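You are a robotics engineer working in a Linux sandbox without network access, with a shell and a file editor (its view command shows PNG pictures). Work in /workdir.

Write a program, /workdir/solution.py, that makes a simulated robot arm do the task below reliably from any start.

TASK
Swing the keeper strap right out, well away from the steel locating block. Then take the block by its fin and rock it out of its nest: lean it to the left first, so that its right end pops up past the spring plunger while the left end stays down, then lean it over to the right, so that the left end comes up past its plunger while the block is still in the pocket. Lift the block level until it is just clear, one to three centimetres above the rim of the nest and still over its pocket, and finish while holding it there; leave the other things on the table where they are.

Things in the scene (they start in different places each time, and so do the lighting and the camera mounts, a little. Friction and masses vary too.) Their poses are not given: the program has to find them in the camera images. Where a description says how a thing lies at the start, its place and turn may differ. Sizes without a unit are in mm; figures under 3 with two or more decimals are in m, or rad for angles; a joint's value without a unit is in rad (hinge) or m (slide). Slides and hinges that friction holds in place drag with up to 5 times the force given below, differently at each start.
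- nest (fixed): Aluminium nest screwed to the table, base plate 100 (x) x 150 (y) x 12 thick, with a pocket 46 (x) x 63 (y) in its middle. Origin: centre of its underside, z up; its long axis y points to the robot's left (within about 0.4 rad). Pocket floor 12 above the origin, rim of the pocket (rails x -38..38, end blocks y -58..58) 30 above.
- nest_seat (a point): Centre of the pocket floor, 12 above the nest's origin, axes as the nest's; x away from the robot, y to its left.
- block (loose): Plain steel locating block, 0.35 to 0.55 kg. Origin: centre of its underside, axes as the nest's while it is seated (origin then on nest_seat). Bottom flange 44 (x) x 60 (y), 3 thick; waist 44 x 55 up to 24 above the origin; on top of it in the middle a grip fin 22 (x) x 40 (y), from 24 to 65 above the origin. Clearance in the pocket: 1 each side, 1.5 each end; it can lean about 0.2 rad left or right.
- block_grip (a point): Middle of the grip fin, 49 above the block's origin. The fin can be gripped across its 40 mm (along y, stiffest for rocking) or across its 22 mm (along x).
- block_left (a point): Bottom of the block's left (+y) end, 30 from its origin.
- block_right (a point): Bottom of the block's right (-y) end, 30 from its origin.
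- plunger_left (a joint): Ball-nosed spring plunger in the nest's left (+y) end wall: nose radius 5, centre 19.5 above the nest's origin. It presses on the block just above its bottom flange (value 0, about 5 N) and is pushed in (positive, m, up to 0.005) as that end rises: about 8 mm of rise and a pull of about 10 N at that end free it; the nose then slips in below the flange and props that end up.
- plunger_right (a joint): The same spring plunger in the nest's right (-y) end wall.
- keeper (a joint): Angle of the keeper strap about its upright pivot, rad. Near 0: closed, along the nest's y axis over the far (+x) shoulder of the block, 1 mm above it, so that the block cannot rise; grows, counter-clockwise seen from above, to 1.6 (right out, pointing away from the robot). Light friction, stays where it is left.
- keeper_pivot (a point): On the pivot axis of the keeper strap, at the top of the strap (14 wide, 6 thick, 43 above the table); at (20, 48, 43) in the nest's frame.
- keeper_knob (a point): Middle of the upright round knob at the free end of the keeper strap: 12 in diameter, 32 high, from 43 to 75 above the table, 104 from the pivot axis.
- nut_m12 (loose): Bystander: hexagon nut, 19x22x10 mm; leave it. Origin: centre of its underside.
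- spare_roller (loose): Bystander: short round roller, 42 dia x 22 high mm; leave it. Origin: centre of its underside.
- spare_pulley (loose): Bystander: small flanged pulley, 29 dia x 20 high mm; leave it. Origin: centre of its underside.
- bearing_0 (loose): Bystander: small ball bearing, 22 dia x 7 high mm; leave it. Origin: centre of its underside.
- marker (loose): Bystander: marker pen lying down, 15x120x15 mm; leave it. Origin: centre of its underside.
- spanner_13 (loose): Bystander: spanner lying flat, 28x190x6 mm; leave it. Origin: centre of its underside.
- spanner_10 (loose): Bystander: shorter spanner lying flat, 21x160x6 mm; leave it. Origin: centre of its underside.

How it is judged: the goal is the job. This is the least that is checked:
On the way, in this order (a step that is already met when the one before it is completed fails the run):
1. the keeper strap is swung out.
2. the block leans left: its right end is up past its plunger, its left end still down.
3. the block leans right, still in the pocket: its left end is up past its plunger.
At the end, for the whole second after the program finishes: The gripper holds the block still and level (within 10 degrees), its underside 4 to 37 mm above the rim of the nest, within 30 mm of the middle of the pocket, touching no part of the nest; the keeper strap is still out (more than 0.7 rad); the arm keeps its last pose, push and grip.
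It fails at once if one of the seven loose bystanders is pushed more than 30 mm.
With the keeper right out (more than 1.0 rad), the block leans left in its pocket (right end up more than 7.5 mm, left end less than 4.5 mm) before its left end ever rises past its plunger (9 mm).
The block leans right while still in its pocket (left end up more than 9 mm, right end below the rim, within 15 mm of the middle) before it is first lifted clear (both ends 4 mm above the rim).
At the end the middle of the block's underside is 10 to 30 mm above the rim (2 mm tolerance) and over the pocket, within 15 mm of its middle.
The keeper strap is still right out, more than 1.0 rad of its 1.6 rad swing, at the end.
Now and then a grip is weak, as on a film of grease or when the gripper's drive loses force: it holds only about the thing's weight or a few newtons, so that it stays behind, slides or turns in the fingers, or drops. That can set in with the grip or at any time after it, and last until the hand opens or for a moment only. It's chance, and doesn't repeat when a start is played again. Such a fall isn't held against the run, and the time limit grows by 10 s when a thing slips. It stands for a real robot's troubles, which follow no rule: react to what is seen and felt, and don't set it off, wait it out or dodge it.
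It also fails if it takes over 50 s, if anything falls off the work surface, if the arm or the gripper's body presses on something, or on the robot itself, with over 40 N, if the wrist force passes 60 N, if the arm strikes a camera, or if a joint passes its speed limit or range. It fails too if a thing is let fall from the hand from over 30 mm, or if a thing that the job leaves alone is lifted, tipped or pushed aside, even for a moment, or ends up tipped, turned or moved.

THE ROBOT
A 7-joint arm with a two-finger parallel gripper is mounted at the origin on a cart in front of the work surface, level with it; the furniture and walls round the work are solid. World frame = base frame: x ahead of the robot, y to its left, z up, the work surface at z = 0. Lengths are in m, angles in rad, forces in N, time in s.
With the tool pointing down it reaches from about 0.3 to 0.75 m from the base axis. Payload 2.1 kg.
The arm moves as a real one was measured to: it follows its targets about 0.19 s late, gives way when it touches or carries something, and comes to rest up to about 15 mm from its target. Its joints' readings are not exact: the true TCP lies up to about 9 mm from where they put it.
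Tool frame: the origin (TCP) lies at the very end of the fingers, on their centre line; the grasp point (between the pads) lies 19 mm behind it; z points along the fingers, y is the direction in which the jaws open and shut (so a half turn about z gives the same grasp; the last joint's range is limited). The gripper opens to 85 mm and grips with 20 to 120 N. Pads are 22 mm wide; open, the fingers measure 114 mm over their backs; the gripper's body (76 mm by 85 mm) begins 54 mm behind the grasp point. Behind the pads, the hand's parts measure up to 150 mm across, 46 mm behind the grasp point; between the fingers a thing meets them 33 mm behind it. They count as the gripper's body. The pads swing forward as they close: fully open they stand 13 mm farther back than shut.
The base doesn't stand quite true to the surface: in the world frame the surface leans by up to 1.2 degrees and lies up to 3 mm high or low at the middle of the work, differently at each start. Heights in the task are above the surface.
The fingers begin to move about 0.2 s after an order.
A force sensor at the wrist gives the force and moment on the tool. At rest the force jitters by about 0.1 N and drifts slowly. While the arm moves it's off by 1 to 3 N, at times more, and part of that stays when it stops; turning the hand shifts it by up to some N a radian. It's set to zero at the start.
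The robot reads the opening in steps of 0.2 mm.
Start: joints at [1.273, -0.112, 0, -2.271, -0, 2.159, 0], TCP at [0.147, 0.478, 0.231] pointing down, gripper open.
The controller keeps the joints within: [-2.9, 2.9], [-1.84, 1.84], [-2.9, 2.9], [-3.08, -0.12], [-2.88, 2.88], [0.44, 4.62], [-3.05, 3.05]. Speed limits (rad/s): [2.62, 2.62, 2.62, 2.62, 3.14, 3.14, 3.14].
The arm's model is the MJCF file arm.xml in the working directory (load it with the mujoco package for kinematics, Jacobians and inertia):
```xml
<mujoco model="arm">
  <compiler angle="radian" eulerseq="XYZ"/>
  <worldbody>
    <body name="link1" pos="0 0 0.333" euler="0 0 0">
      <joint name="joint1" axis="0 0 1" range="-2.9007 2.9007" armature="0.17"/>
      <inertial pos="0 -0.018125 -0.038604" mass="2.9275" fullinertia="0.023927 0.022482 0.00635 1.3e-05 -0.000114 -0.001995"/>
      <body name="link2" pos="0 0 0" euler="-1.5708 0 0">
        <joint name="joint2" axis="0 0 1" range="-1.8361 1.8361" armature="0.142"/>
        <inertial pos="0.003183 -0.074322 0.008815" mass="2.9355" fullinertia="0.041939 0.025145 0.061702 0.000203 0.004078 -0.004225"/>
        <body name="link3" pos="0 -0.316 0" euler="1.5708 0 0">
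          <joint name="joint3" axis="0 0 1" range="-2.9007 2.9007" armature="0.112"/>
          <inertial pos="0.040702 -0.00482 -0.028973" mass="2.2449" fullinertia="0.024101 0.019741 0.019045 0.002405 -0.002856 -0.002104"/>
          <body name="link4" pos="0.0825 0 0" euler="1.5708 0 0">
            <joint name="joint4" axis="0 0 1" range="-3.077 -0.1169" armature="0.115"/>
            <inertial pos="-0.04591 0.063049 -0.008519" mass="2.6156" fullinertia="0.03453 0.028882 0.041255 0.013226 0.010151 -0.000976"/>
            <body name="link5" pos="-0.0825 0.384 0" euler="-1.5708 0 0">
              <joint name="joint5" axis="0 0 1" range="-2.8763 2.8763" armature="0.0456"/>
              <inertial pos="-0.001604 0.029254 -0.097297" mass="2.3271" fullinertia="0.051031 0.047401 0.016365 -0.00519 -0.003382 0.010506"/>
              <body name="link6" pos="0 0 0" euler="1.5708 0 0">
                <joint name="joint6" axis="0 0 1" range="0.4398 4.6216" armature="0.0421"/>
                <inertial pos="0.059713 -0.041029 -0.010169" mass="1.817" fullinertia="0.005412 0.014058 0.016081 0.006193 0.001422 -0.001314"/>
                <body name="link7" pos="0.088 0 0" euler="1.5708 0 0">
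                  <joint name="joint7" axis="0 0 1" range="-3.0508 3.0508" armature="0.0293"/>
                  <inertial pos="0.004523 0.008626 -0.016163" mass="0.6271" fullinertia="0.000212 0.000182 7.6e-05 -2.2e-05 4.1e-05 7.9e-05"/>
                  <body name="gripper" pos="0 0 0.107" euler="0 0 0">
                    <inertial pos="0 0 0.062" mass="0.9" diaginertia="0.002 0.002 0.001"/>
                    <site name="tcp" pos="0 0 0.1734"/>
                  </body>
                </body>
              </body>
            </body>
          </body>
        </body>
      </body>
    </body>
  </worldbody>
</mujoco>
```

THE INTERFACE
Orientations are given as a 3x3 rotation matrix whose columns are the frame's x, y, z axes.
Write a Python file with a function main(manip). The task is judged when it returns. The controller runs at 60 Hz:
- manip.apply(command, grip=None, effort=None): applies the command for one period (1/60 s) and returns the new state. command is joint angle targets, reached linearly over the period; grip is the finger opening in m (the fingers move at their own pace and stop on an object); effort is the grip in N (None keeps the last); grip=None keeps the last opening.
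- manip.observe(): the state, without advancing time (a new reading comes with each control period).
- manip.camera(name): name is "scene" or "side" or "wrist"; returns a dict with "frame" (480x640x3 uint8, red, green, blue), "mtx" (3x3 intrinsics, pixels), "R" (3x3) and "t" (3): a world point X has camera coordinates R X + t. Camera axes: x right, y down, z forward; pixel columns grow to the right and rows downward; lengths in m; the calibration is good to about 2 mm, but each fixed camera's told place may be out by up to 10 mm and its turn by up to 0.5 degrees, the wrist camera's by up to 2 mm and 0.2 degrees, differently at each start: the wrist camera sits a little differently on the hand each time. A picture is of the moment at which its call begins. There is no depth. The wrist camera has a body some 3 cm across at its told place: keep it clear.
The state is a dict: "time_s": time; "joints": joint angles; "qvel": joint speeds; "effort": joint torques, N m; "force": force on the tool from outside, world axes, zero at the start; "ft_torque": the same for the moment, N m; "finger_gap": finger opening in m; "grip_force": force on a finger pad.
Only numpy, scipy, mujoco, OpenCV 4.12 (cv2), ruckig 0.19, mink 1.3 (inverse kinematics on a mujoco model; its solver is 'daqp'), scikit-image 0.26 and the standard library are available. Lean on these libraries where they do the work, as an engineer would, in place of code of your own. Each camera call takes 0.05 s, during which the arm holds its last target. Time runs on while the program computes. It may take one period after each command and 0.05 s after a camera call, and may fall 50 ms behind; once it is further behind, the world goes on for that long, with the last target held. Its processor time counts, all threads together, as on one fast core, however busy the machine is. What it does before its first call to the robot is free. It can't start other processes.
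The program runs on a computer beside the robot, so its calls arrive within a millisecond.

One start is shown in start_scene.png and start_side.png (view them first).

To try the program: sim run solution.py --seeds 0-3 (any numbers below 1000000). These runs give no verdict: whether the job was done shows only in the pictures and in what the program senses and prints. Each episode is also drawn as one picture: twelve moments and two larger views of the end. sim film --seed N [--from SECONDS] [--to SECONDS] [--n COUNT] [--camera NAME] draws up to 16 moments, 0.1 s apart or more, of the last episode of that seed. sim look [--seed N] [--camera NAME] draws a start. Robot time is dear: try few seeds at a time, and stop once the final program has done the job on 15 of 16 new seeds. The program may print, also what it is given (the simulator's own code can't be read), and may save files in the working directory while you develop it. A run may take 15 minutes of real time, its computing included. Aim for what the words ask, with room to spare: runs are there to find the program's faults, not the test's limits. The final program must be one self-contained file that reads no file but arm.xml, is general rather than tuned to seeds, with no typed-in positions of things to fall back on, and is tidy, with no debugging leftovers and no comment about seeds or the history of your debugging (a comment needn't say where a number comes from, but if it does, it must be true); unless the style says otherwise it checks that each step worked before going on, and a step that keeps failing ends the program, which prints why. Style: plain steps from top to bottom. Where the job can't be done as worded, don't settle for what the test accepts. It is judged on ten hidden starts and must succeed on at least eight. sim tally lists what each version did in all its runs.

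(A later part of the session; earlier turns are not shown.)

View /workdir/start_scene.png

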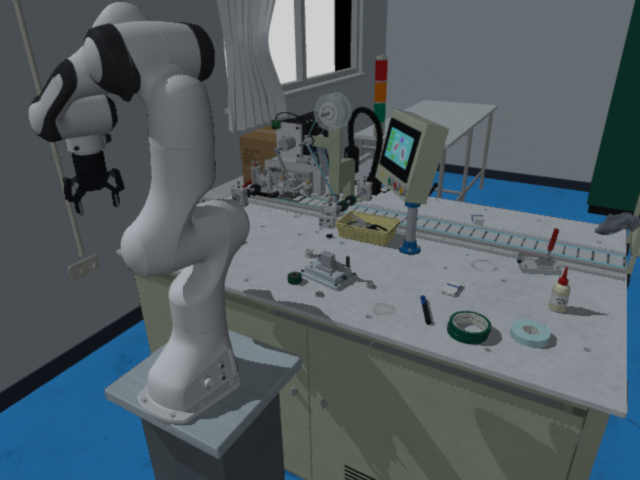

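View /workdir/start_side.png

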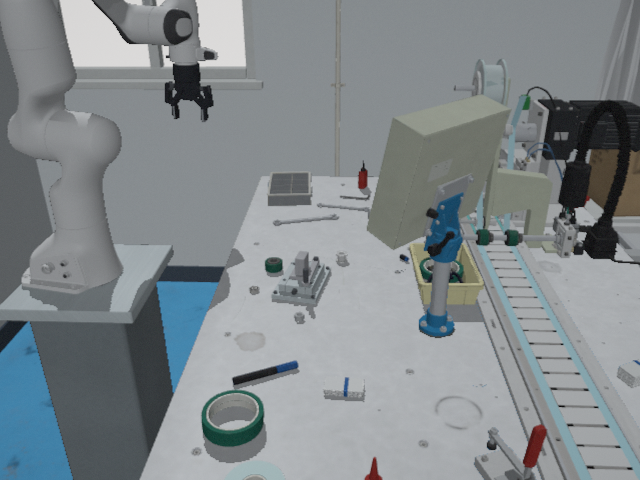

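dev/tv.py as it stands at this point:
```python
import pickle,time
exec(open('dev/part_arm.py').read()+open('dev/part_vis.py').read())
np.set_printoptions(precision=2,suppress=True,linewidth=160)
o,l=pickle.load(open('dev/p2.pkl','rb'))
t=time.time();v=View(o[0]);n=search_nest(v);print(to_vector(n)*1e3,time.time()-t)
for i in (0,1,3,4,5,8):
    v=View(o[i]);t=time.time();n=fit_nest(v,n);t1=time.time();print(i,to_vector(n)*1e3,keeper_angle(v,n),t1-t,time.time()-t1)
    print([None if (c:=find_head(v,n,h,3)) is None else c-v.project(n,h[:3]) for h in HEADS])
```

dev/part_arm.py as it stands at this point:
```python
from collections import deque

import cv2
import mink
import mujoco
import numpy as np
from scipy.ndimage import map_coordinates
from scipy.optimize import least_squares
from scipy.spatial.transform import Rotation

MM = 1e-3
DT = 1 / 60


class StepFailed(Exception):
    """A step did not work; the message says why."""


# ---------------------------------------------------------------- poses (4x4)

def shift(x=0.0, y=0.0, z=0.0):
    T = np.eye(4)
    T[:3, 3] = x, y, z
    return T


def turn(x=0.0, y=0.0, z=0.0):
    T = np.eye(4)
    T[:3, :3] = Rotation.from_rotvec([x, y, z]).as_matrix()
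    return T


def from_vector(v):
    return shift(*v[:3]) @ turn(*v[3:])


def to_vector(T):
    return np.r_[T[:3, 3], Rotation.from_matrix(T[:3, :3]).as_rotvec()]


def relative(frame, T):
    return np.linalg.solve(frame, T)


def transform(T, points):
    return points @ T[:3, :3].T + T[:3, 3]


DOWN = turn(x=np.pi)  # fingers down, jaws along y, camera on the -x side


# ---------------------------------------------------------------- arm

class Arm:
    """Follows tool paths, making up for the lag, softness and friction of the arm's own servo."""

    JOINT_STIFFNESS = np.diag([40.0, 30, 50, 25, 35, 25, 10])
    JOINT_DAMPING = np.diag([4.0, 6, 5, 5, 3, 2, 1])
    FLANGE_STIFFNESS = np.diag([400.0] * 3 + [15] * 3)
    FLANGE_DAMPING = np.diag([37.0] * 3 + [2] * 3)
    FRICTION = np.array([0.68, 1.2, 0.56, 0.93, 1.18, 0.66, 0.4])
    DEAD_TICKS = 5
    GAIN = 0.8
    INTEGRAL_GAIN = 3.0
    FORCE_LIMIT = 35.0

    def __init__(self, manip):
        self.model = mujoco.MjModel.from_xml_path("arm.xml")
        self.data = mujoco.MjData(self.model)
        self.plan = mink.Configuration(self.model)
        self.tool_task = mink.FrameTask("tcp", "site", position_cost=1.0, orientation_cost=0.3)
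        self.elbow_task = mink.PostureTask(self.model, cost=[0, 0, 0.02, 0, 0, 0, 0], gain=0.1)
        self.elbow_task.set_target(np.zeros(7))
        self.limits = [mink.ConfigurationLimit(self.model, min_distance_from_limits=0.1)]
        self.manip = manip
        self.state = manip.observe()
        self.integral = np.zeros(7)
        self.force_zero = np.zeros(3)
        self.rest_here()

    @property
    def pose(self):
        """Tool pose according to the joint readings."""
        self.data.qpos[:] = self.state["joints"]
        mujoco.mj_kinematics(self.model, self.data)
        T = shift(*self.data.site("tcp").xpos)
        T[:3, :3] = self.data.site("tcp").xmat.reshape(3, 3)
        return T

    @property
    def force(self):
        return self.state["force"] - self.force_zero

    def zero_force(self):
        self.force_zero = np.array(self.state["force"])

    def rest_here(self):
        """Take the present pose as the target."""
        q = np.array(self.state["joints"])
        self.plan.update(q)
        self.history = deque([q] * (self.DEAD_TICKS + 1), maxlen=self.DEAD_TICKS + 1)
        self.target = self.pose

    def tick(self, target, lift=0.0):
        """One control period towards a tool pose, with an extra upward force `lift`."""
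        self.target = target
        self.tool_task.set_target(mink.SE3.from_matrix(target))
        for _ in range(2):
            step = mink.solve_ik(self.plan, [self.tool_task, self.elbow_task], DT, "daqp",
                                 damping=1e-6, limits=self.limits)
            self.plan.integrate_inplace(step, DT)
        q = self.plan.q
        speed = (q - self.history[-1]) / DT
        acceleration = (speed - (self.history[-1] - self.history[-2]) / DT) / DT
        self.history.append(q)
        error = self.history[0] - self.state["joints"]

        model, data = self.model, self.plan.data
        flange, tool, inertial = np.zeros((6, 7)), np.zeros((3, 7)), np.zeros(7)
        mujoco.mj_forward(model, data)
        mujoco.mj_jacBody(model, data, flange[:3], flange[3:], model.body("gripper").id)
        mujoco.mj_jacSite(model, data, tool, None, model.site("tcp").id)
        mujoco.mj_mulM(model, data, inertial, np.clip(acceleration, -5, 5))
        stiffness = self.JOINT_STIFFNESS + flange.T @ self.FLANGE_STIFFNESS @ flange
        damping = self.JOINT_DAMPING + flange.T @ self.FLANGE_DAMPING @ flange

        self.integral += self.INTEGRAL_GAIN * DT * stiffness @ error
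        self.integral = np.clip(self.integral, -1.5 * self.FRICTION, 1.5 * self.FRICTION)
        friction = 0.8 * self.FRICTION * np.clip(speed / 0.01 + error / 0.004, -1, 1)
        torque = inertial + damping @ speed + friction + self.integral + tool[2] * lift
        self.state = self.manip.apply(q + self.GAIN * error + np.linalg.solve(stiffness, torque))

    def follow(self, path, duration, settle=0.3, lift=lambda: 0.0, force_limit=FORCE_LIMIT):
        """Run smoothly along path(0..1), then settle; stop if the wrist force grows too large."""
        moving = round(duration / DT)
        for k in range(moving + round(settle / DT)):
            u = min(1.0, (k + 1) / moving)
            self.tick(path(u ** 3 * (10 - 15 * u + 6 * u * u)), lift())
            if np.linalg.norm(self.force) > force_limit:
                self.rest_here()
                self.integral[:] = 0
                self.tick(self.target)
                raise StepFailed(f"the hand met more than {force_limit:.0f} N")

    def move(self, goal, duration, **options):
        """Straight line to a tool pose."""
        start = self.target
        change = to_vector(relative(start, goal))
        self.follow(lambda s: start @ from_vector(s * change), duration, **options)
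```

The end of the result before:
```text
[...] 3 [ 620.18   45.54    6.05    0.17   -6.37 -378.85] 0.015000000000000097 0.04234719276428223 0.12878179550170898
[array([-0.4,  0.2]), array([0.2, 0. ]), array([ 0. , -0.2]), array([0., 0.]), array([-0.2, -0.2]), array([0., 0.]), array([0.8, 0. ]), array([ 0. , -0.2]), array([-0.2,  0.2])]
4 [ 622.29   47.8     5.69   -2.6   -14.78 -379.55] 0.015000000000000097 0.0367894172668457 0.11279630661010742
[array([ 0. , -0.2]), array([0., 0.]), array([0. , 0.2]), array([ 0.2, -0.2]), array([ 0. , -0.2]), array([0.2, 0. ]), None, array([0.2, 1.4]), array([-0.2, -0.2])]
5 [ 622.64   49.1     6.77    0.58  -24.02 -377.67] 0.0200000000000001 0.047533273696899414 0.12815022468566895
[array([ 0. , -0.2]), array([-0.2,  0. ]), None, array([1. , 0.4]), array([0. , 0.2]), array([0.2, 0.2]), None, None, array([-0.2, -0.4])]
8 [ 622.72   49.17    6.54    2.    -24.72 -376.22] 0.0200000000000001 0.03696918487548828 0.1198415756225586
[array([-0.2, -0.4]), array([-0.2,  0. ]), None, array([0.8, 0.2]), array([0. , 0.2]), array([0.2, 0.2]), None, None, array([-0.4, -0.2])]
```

```bash
cd /workdir && cat > dev/part_main.py <<'E'


# ---------------------------------------------------------------- steps

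def look(arm):
    view = View(arm.manip.camera("wrist"))
    arm.state = arm.manip.observe()
    return view


def set_fingers(arm, opening, effort):
    arm.grip = opening, effort


def at_knob(nest, angle, height=0.0):
    knob = nest @ PIVOT @ turn(z=angle) @ shift(0, -KNOB_REACH, 66 * MM + height)
    return knob @ turn(z=-np.pi / 2) @ turn(y=-0.25) @ shift(z=-11 * MM) @ DOWN


def rocked(left, right):
    lean = np.arcsin((left - right) / (60 * MM))
    return shift(z=12 * MM + (left + right) / 2) @ turn(x=lean)


def main(manip):
    arm = Arm(manip)
    arm.grip = 0.085, 40
    arm.move(shift(0.51, 0.03, 0.31) @ DOWN, 2.0)
    view = look(arm)
    nest = fit_nest(view, search_nest(view)); print(to_vector(nest) * 1e3)
    arm.grip = 0.038, 40
    arm.move(at_knob(nest, 0, 50 * MM), 2.0)
    view = look(arm)
    nest = fit_nest(view, nest); print(to_vector(nest) * 1e3)
    a = keeper_angle(view, nest); print(a)
    arm.zero_force()
    arm.move(at_knob(nest, a), 1.0)
    arm.grip = 0.015, 20
    arm.move(arm.target, 0.2); look(arm)
    arm.follow(lambda s: at_knob(nest, a + s * (1.5 - a)), 2.5); look(arm)
    arm.grip = 0.038, 40
    arm.move(arm.target, 0.2)
    arm.move(at_knob(nest, 1.5, 55 * MM), 0.8)
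    view = look(arm)
    nest = fit_nest(view, nest); print(to_vector(nest) * 1e3, keeper_angle(view, nest))
    arm.grip = 0.058, 40
    arm.move(nest @ shift(z=95 * MM) @ DOWN, 1.3)
    nest = fit_nest(look(arm), nest); print(to_vector(nest) * 1e3)
    arm.zero_force()
    arm.move(nest @ shift(z=42 * MM) @ DOWN, 1.0)
    look(arm)
    arm.zero_force()
    arm.grip = 0, 100
    arm.move(arm.target, 0.5)
    arm.rest_here()
    nest = fit_nest(look(arm), nest); print(to_vector(nest) * 1e3)
    hold = relative(rocked(0, 0), relative(nest, arm.pose))
    arm.follow(lambda s: nest @ rocked(0, s * 10.5 * MM) @ hold, 1.5, lift=lambda: -4); look(arm)
    f = [0.0]
    def carry():
        f[0] += 0.5 * (np.clip(-0.8 * arm.force[2], 0, 25) - f[0])
        return f[0]
    arm.follow(lambda s: nest @ rocked(s * 18 * MM, 10.5 * MM) @ hold, 2.0, lift=carry); look(arm)
    arm.follow(lambda s: nest @ rocked(18 * MM, (10.5 + s * 7.5) * MM) @ hold, 0.8, lift=carry); look(arm)
    arm.move(nest @ rocked(38 * MM, 38 * MM) @ hold, 1.0, lift=carry); look(arm)
    arm.manip.note = dict(nest=nest, hold=hold)
E
python - <<'E'
s=open('dev/part_arm.py').read()
s=s.replace("self.state = self.manip.apply(q + self.GAIN * error + np.linalg.solve(stiffness, torque))","command = q + self.GAIN * error + np.linalg.solve(stiffness, torque)\n        self.state = self.manip.apply(command, *self.grip)")
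s=s.replace("        self.integral = np.zeros(7)\n","        self.grip = None, None  # opening, force\n        self.integral = np.zeros(7)\n")
open('dev/part_arm.py','w').write(s)
E
cat > dev/rec.py <<'E'

_main=main
def main(m):
    import pickle,os,time
    np.set_printoptions(precision=1,suppress=True,linewidth=160)
    class R:
        log=[];shots=[];note=None
        def observe(s):return m.observe()
        def apply(s,c,grip=None,effort=None):
            st=m.apply(c,grip=grip,effort=effort);s.log.append((np.array(c),st));return st
        def camera(s,n):
            st=m.observe();c=m.camera(n);s.shots.append(dict(c,s=st));return c
    r=R()
    try:_main(r)
    finally:
        n='dev/logs/%d.pkl'%int(abs(r.shots[0]['mtx'][0,0]*1e4+r.shots[0]['mtx'][0,2]*1e3)%1e5)
        pickle.dump((r.shots,r.log,r.note),open(n,'wb'));print(n)
E
mkdir -p dev/logs; cat dev/part_{arm,vis,main}.py dev/rec.py > dev/try.py; sim run dev/try.py --seeds 1
```

```text
seed 1: ran (23.14 s, 0.24 s of it while the program computed)
  peaks (forces smoothed over 0.04 s; joint_speed as a share of its limit): {'wrist_N': 14.26, 'joint_speed': 0.49}
  printed:
    [591.6  30.7   2.5  -6.8   3.4 366.2]
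    [587.4  34.2   3.   -8.4   9.7 370. ]
    0.07500000000000015
    [590.   35.    3.  -11.9  -0.1 367.3] 1.4750000000000014
    [589.2  35.5   2.2  -9.6  -0.4 367.1]
    [588.2  36.2   1.9 -15.3  10.3 366.6]
    dev/logs/29515.pkl
seed 1 drawn, picture: /workdir/pics/film_3_1.png
1 run
```

```bash
cd /workdir && cat > dev/show.py <<'E'
import pickle,sys
exec(open('dev/part_arm.py').read())
np.set_printoptions(precision=1,suppress=True,linewidth=160)
sh,l,note=pickle.load(open(sys.argv[1],'rb'))
M=mujoco.MjModel.from_xml_path('arm.xml');D=mujoco.MjData(M)
def fk(q):
    D.qpos[:]=q;mujoco.mj_kinematics(M,D);T=shift(*D.site_xpos[0]);T[:3,:3]=D.site_xmat[0].reshape(3,3);return T
a=[c['frame'][...,::-1] for c in sh]
while len(a)%4:a.append(a[0]*0)
cv2.imwrite('dev/a.png',cv2.resize(np.vstack([np.hstack(a[i:i+4]) for i in range(0,len(a),4)]),None,fx=.75,fy=.75,interpolation=cv2.INTER_AREA))
if len(sys.argv)>2:
  n=note['nest']
  for c,s in l[::6]:
    if s['time_s']<float(sys.argv[2]):continue
    B=relative(n,fk(s['joints']))@np.linalg.inv(note['hold']);v=to_vector(B)*1e3
    print('%.2f'%s['time_s'],'L,R',transform(B,np.array([[0,.03,0],[0,-.03,0]]))[:,2]*1e3-12,v[[0,1,3,4,5]],'F',n[:3,:3].T@s['force'],'M',n[:3,:3].T@s['ft_torque']*10,'%.1f %.0f'%(s['finger_gap']*1e3,s['grip_force']))
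E
python dev/show.py dev/logs/29515.pkl 12.5
```

View /workdir/dev/a.png

View /workdir/pics/film_3_1.png

```text
12.51 L,R [53.3 53.3] [ 0.9 -0.3 -1.3 -1.1 -0.8] F [-1.2  0.3  0.7] M [0.3 0.2 0. ] 58.0 0
12.61 L,R [53.2 53.3] [-0.6 -0.9 -1.3  1.6 -0.1] F [-0.6  0.1  0.4] M [ 0.2 -0.1  0.1] 58.0 0
12.71 L,R [53.2 53.3] [-0.6 -0.9 -1.3  1.6 -0.1] F [-0.6  0.2  0.5] M [ 0.3 -0.3  0. ] 58.0 0
12.81 L,R [53.2 53.3] [-0.6 -0.9 -1.3  1.6 -0.1] F [-0.6  0.5  0. ] M [ 0.3 -0.2 -0.2] 58.0 0
12.96 L,R [53.2 53.3] [-0.6 -0.9 -1.3  1.6 -0.1] F [-0.6  0.3  0.2] M [ 0.3 -0.1  0.1] 58.0 0
13.06 L,R [53.2 53.3] [-0.6 -0.9 -1.3  1.6 -0.1] F [-0.7  0.3  0.1] M [ 0.4 -0.1  0.3] 58.0 0
13.16 L,R [52.8 52.8] [-0.8 -0.9 -1.   2.4 -0.1] F [-0.8  0.4  0.6] M [ 0.5 -0.3  0. ] 58.0 0
13.26 L,R [49.8 49.8] [-1.  -0.7 -0.7  3.1 -0. ] F [-0.1  0.5  0.6] M [ 0.5 -0.4 -0.1] 58.0 0
13.36 L,R [42.9 43. ] [-1.  -0.5 -0.8  2.3  0.1] F [-0.4  0.2  0.7] M [ 0.3 -0.4  0.1] 58.0 0
13.46 L,R [32.9 32.9] [-1.2 -0.2 -0.6  2.   0.4] F [-1.  -0.2  0.5] M [ 0.4 -0.2  0.1] 58.0 0
13.56 L,R [21.7 21.7] [-1.2  0.2 -0.1  2.5  0.6] F [-1.  -0.   0.4] M [ 0.2 -0.1 -0.1] 58.0 0
13.66 L,R [11.8 11.8] [-0.9  0.3  0.1  2.3  0.9] F [-0.1 -0.2 -0.2] M [ 0.3 -0.4 -0. ] 58.0 0
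13.76 L,R [4.6 4.6] [-0.6  0.4  0.1  1.6  1. ] F [-0.4  0.1 -0.3] M [ 0.4 -0.2  0.1] 58.0 0
13.86 L,R [0.7 0.7] [-0.4  0.4  0.   1.   1. ] F [-0.4  0.3 -0.8] M [ 0.2 -0.2 -0.1] 58.0 0
13.96 L,R [-0.3 -0.3] [-0.3  0.3 -0.1  0.6  0.8] F [-0.7  0.4 -0.2] M [ 0.3 -0.5  0.2] 58.0 0
14.06 L,R [-0.3 -0.3] [-0.3  0.2 -0.2  0.6  0.7] F [-0.6  0.3 -0.1] M [ 0.4 -0.  -0.1] 58.0 0
14.16 L,R [-0.3 -0.3] [-0.3  0.1 -0.2  0.6  0.5] F [-0.5  0.3  0.2] M [ 0.3 -0.3 -0.1] 58.0 0
14.31 L,R [-0.3 -0.3] [-0.4  0.1 -0.2  0.6  0.4] F [-0.6  0.3  0. ] M [ 0.5 -0.2  0.1] 58.0 0
14.41 L,R [-0.3 -0.3] [-0.3  0.1 -0.2  0.6  0.4] F [-0.7  0.4 -0.1] M [ 0.4 -0.2  0. ] 58.0 0
14.51 L,R [-0.3 -0.3] [-0.4  0.1 -0.2  0.6  0.4] F [-0.6  0.4 -0.1] M [ 0.2 -0.3 -0. ] 56.6 0
14.61 L,R [-0.3 -0.3] [-0.4  0.  -0.2  0.6  0.3] F [-0.7  0.4 -0.1] M [ 0.4 -0.2 -0. ] 42.3 0
14.71 L,R [0.1 0.1] [ 0.  -0.  -0.  -0.1  0. ] F [-0.6  1.5 -2.4] M [3.4 0.7 0. ] 38.8 104
14.81 L,R [0.1 0.1] [ 0.  -0.  -0.  -0.1  0. ] F [-0.9  1.8  1.4] M [5.3 0.7 0.1] 38.8 104
14.91 L,R [0.1 0.1] [ 0.  -0.  -0.  -0.1  0. ] F [-1.   1.8  1.6] M [ 5.1  0.8 -0.1] 38.8 104
15.01 L,R [0.1 0.1] [ 0.  -0.  -0.  -0.1  0. ] F [-1.   1.7  1.6] M [4.9 1.1 0.2] 38.8 104
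15.16 L,R [-0. -0.] [-0.  0.  0.  0.  0.] F [-0.1  1.5  0.7] M [ 4.3 -1.2 -0. ] 38.9 86
15.26 L,R [-0.1 -0.2] [-0.1  0.   0.1  0.2  0. ] F [-1.3  1.8  5.2] M [ 4.9  1.9 -0.1] 39.1 84
15.36 L,R [-0.1 -0.2] [-0.1  0.   0.1  0.2  0. ] F [-1.5  1.9  6.1] M [ 5.5  2.3 -0. ] 39.1 84
15.46 L,R [-0.2 -0.1] [-0.1  0.  -0.9  0.5  0.4] F [-1.1  1.1  5.2] M [ 5.5  0.6 -0. ] 39.1 84
15.56 L,R [-0.4  0.1] [-0.  -0.1 -7.8  1.7  0.6] F [-1.7  1.3  6.2] M [8.6 1.8 0.1] 39.1 84
15.66 L,R [-0.5  0.9] [  0.   -0.2 -22.1   2.5   0.7] F [-1.7  0.7  5.3] M [7.7 1.8 0.1] 39.1 84
15.76 L,R [-0.6  1.8] [  0.1  -0.3 -40.3   1.7   0. ] F [-1.5  1.2  5.4] M [10.   1.8  0. ] 39.1 85
15.86 L,R [-0.6  3.1] [  0.2  -0.1 -61.    0.8   0.2] F [-1.6  0.9  5.2] M [ 8.1  1.5 -0.1] 39.1 85
15.96 L,R [-0.5  4.5] [  0.3   0.2 -84.5   0.3   0.8] F [-1.4  0.9  5.5] M [ 6.7  1.5 -0. ] 39.1 85
16.06 L,R [-0.5  6. ] [   0.4    0.4 -107.9   -0.     0.9] F [-1.5  0.8  4.7] M [ 6.7  1.3 -0.4] 39.1 85
16.16 L,R [-0.5  7.2] [   0.5    0.6 -128.6   -0.4    0.8] F [-1.1  1.8  5. ] M [ 7.   1.1 -0. ] 39.1 85
16.26 L,R [-0.5  8.3] [   0.5    0.7 -146.2   -0.6    0.6] F [-0.5  2.2  4.8] M [ 7.6 -0.5 -0. ] 39.1 85
16.36 L,R [-0.4  9.2] [   0.5    0.9 -160.5   -0.4    0.5] F [-0.9  2.4  4.7] M [ 7.4  0.4 -0.2] 39.1 85
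16.46 L,R [-0.4  9.8] [   0.6    0.9 -170.6   -0.4    0.5] F [-0.7  2.1  4.6] M [ 6.4 -0.1  0. ] 39.1 85
16.56 L,R [-0.4 10.1] [   0.6    0.4 -176.1   -0.5    0.3] F [-1.   2.1  4.7] M [5.7 0.8 0. ] 39.1 85
16.66 L,R [-0.4 10.2] [   0.6    0.1 -177.4   -0.6    0.3] F [-1.   2.2  4.9] M [6.  0.6 0. ] 39.1 85
16.76 L,R [-0.4 10.2] [   0.6    0.1 -177.4   -0.6    0.3] F [-1.   2.   4.9] M [ 5.2  0.6 -0.2] 39.1 85
16.86 L,R [-0.4 10.2] [   0.6    0.1 -177.4   -0.6    0.3] F [-1.   2.1  5. ] M [ 5.4  0.6 -0.2] 39.1 85
17.01 L,R [-0.4 10.2] [   0.6    0.1 -177.4   -0.6    0.3] F [-1.   2.1  5. ] M [ 5.4  0.7 -0.1] 39.1 85
17.11 L,R [-0.2 10.4] [   0.7    0.1 -177.5   -0.9    0.2] F [-0.9  1.7  1.5] M [ 4.6  0.4 -0.2] 39.1 85
17.21 L,R [-0.1 10.5] [   0.7   -0.1 -177.6   -1.1   -0.1] F [-1.1  1.9  1.2] M [ 4.1  0.5 -0.1] 39.1 85
17.31 L,R [ 0.  10.6] [   0.7   -0.2 -176.5   -1.2   -0.5] F [-0.7  2.   1.2] M [4.6 0.1 0. ] 39.1 85
17.41 L,R [ 0.4 10.6] [   0.6   -0.2 -169.9   -1.5   -0.3] F [-0.3  1.9  0.6] M [ 4.6 -1.7  0.6] 39.1 84
17.51 L,R [ 1.1 10.5] [   0.6   -0.2 -156.7   -2.4   -0.2] F [-0.5  2.6  0.9] M [ 5.3 -0.3  0. ] 39.1 84
17.61 L,R [ 1.8 10.1] [   0.5   -0.  -140.    -3.1    0.1] F [ 0.1  2.5 -1.3] M [ 4.  -3.2  0.4] 39.1 84
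17.71 L,R [2.2 9.3] [  -0.3    0.1 -119.6   -2.9   -0.4] F [ 0.8  2.4 -3.4] M [ 4.4 -3.5 -0. ] 39.1 83
17.81 L,R [2.9 8.6] [ -1.6   0.5 -95.1  -0.   -1.1] F [ 0.1  2.2 -5.4] M [ 6.  -2.3  0.1] 39.1 81
17.91 L,R [4.4 8.5] [ -2.7   0.7 -67.7   3.1  -0.8] F [-0.2  1.4 -6.2] M [ 4.3 -1.2  0.1] 39.1 73
18.01 L,R [7.3 9.7] [ -2.3  -0.1 -40.4   2.7  -0.4] F [  0.5   1.6 -12.2] M [ 5.  -4.7 -0. ] 38.4 105
18.11 L,R [7.5 8.2] [ -2.2  -0.1 -11.4   2.9  -0.1] F [ -0.6   1.4 -11.7] M [ 2.4  0.7 -0.1] 38.4 105
18.21 L,R [8.2 7.3] [-2.2 -0.3 15.5  3.7  0.5] F [ -0.6   1.  -13.6] M [-0.6 -0.  -0. ] 38.4 105
18.31 L,R [10.2  7.7] [-2.2 -0.5 41.5  4.1  0.4] F [ -0.7   0.5 -14.8] M [-1.3  0.6 -0.1] 38.4 105
18.41 L,R [13.5  9.5] [-1.7 -0.8 66.9  2.9 -0.2] F [-2.8  2.1 -7.1] M [8.2 6.8 0.4] 38.4 106
18.51 L,R [18.  12.5] [-1.4  1.2 91.6  7.   2.1] F [-4.6  1.3 -5. ] M [ 0.9 12.7  0.9] 38.4 106
18.61 L,R [19.5 13.2] [ -1.7   1.  104.6   6.    1.5] F [-3.   1.9 -4. ] M [2.3 7.1 0.8] 38.4 106
18.71 L,R [19.5 12.6] [ -1.8   1.  114.7   2.4   1.1] F [-3.   1.3 -2.5] M [2.8 6.8 1.1] 38.4 107
18.81 L,R [19.1 11.8] [ -2.    0.9 122.3   0.1   1. ] F [-2.2  1.6 -3. ] M [2.8 4.7 0.7] 38.4 106
18.91 L,R [18.  10.5] [ -1.9   0.9 126.4   0.5   1. ] F [-3.2  1.   0.1] M [5.1 7.7 1.3] 38.4 107
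19.01 L,R [18.  10.3] [ -1.9   0.9 128.4   2.7   1. ] F [-3.9  1.  -0.5] M [ 3.2 10.   1.5] 38.4 107
19.11 L,R [18.  10.4] [ -1.8   0.9 128.4   2.7   1. ] F [-4.6  1.2 -0.9] M [ 4.  11.8  1.8] 38.4 107
19.21 L,R [18.  10.4] [ -1.8   0.9 128.4   2.7   1. ] F [-4.5  1.3 -0.9] M [ 4.3 11.6  1.8] 38.4 107
19.36 L,R [18.  10.4] [ -1.8   0.9 128.4   2.7   1. ] F [-4.5  1.3 -0.9] M [ 4.1 11.5  1.6] 38.4 107
19.46 L,R [18.  10.4] [ -1.8   0.9 128.4   2.7   1. ] F [-4.4  1.2 -0.8] M [ 4.  11.5  1.7] 38.4 107
19.56 L,R [18.  10.4] [ -1.9   0.9 127.1   3.1   1. ] F [-3.6  1.5 -0.6] M [7.1 8.9 1.5] 38.4 107
19.66 L,R [17.9 11.1] [ -1.7   0.9 114.9   4.1   1. ] F [-4.7  2.2  0.8] M [ 9.7 10.5  1.5] 38.4 107
19.76 L,R [18.  12.7] [-1.6  1.1 87.8  4.7  1. ] F [-4.3  1.9  1.4] M [ 9.6 11.8  1.4] 38.4 107
19.86 L,R [18.1 14.8] [-1.4  1.4 54.3  3.9  0.8] F [-4.5  2.2  0.9] M [ 8.2 12.   0.8] 38.4 107
19.96 L,R [18.3 16.7] [-1.3  1.6 25.6  2.6  0.6] F [-4.   3.   0.9] M [ 8.1 10.7  0.6] 38.4 107
20.06 L,R [18.2 17.8] [-1.2  1.4  7.3  2.   0.1] F [-4.3  3.   0.9] M [ 7.8 10.2  0.5] 38.4 107
20.16 L,R [18.1 18.1] [-1.2  0.4  0.1  1.8  0. ] F [-4.3  2.2  1.2] M [ 5.5 10.8  0.4] 38.4 107
20.26 L,R [18.1 18.1] [-1.2  0.2 -0.5  1.9  0.1] F [-3.8  1.   0.9] M [2.2 9.6 0.5] 38.4 107
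20.36 L,R [18.1 18.1] [-1.2  0.2 -0.5  1.9  0.1] F [-3.9  1.   0.9] M [2.1 9.6 0.3] 38.4 107
20.51 L,R [18.1 18.1] [-1.2  0.2 -0.5  1.9  0.1] F [-3.7  0.9  0.9] M [2.  9.6 0.4] 38.4 107
20.61 L,R [18.1 18.1] [-1.2  0.2 -0.5  1.9  0.1] F [-3.8  0.9  0.9] M [1.9 9.6 0.4] 38.4 107
20.71 L,R [18.2 18.2] [-1.2  0.2 -0.5  1.8  0.1] F [-3.5  0.8 -0.9] M [1.5 8.9 0.2] 38.4 107
20.81 L,R [18.3 18.4] [-1.1  0.1 -0.6  1.5  0.1] F [-3.8  0.8 -2.8] M [1.8 9.4 0.2] 38.4 107
20.91 L,R [18.8 18.8] [-1.1  0.  -0.8  1.2 -0.1] F [-3.5  0.3 -5.9] M [1.  7.9 0.4] 38.4 107
21.01 L,R [21.  21.1] [-1.  -0.4 -1.2  0.6 -0.5] F [-3.3  0.7 -6.2] M [0.4 9.1 0.6] 38.4 107
21.11 L,R [27.1 27.3] [ 0.5 -1.1 -2.9 -4.3 -0.9] F [-0.8  1.  -5.5] M [1.4 0.4 0. ] 38.4 107
21.21 L,R [35.5 35.9] [  4.8  -2.6  -6.4 -15.4  -1.2] F [-0.3  0.6 -4.5] M [ 0.6 -1.2 -0. ] 38.4 106
21.31 L,R [40.4 40.8] [  4.8  -2.8  -6.3 -14.4  -1.3] F [-0.6  0.5 -4. ] M [ 0.6 -0.2  0.1] 38.4 106
21.41 L,R [40.1 40.3] [ 1.9 -1.9 -3.7 -5.8 -1.2] F [-0.7  0.  -4.6] M [ 0.5  0.1 -0.2] 38.4 106
21.51 L,R [38.3 38.4] [-0.5 -1.1 -2.1 -0.7 -1.2] F [-1.2  0.5 -5.4] M [0.5 0.3 0.1] 38.4 106
21.61 L,R [37.2 37.3] [-1.1 -0.9 -1.6  1.1 -1.1] F [-0.5  0.1 -5.1] M [ 0.2 -0.6 -0.1] 38.4 106
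21.71 L,R [37.3 37.4] [-1.  -1.  -1.6  1.  -1.1] F [-0.7  0.3 -4.7] M [0.5 0.  0. ] 38.4 106
```

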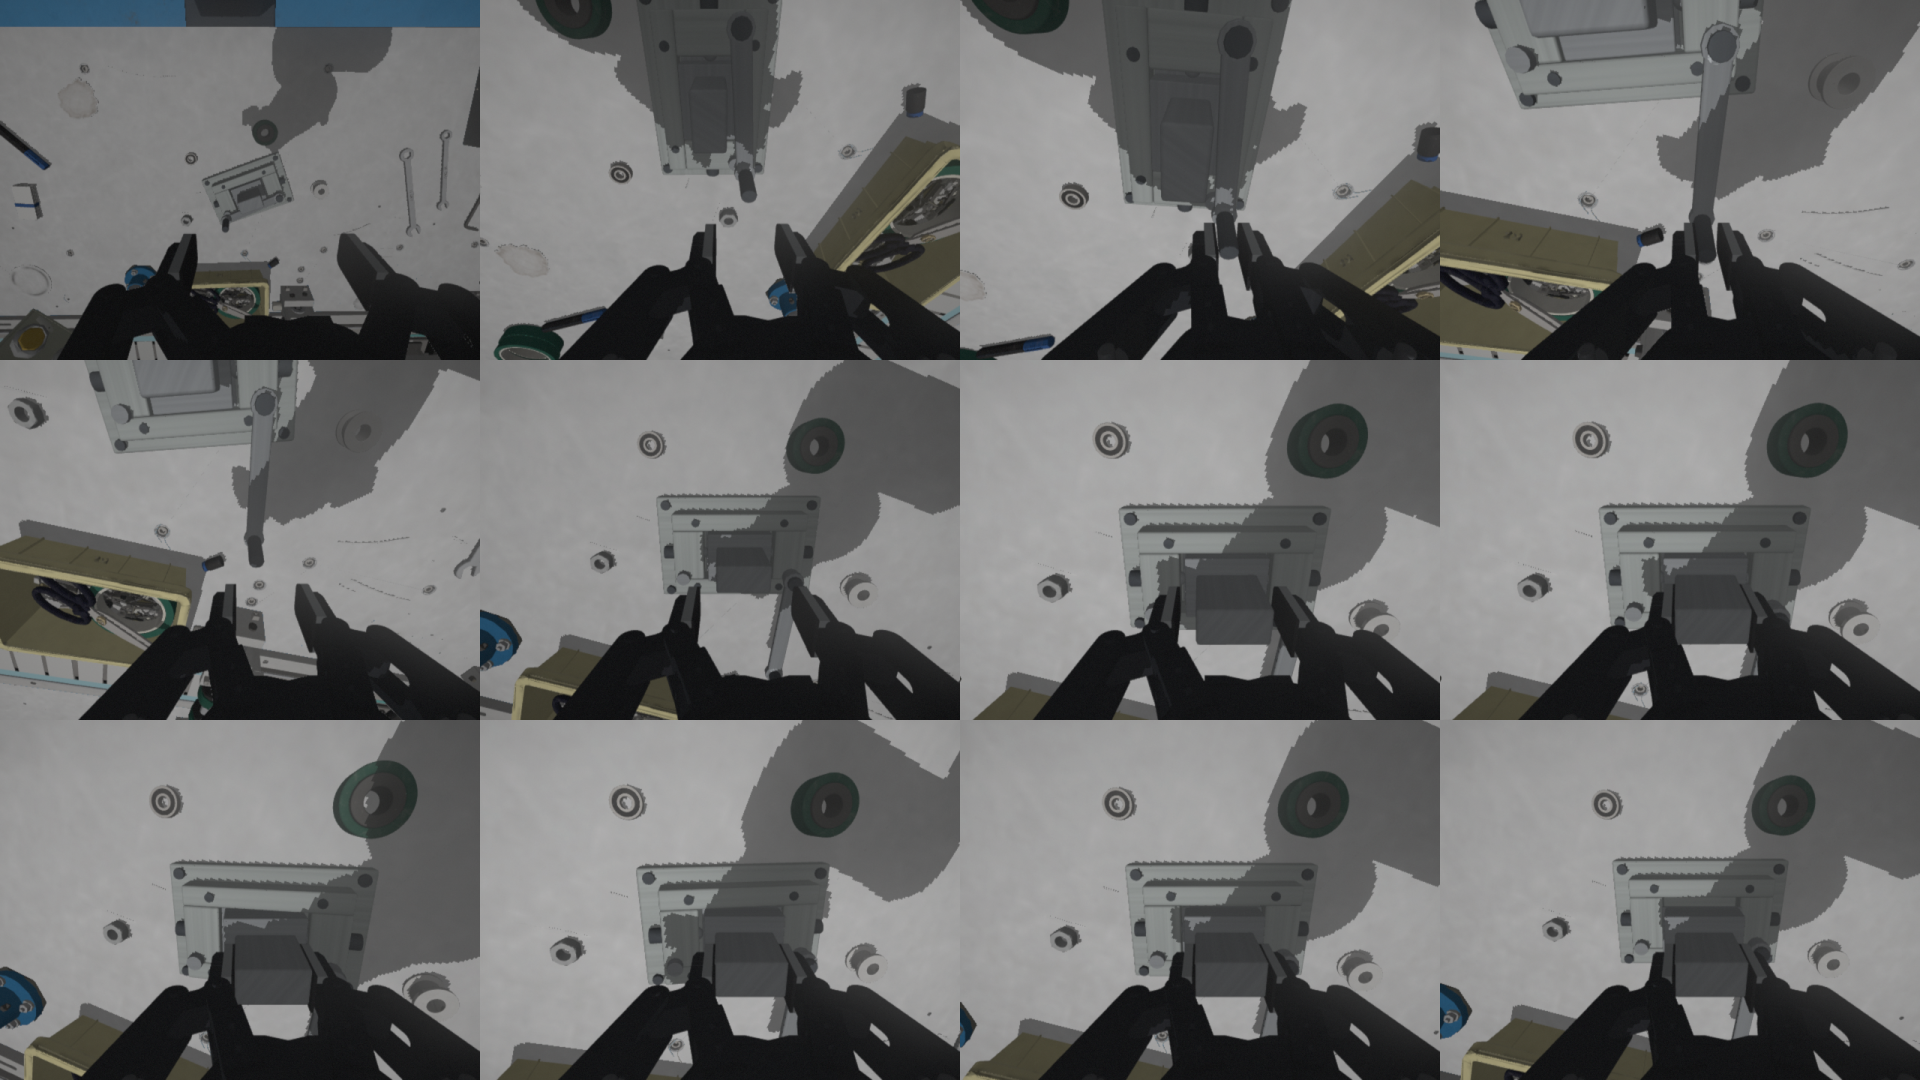

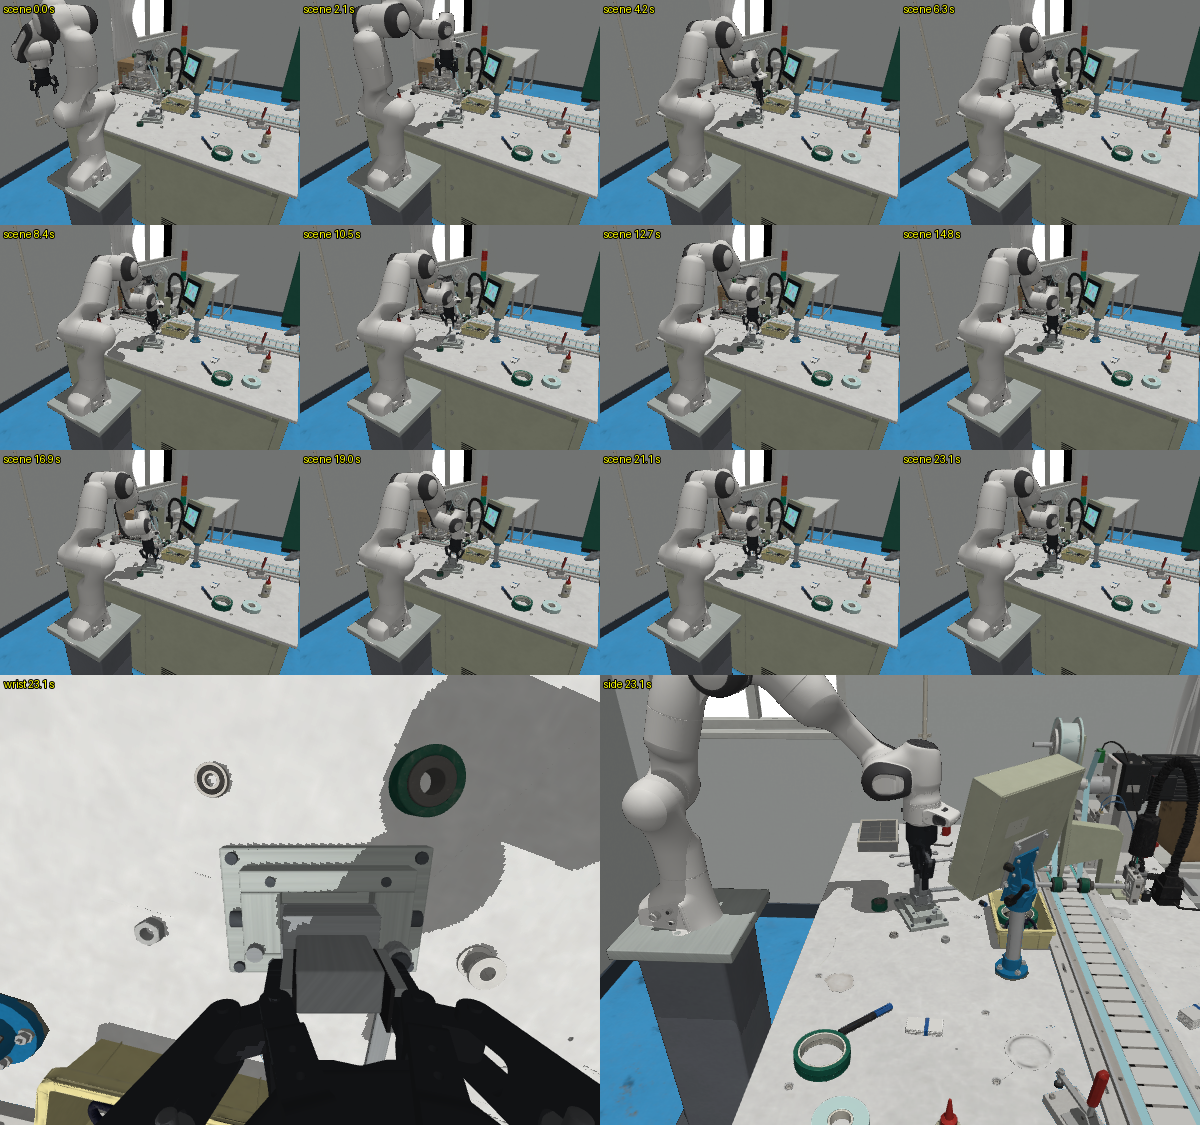

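```bash
cd /workdir && cat > dev/zoom.py <<'E'
import pickle,sys,cv2,numpy as np
sh,l,note=pickle.load(open(sys.argv[1],'rb'))
a=[cv2.resize(cv2.convertScaleAbs(c['frame'][200:400,260:420,::-1],alpha=2),None,fx=4,fy=4,interpolation=cv2.INTER_CUBIC) for c in sh[-6:]]
cv2.imwrite('dev/b.png',np.vstack([np.hstack(a[:3]),np.hstack(a[3:])]))
E
python dev/zoom.py dev/logs/29515.pkl
```

View /workdir/dev/b.png

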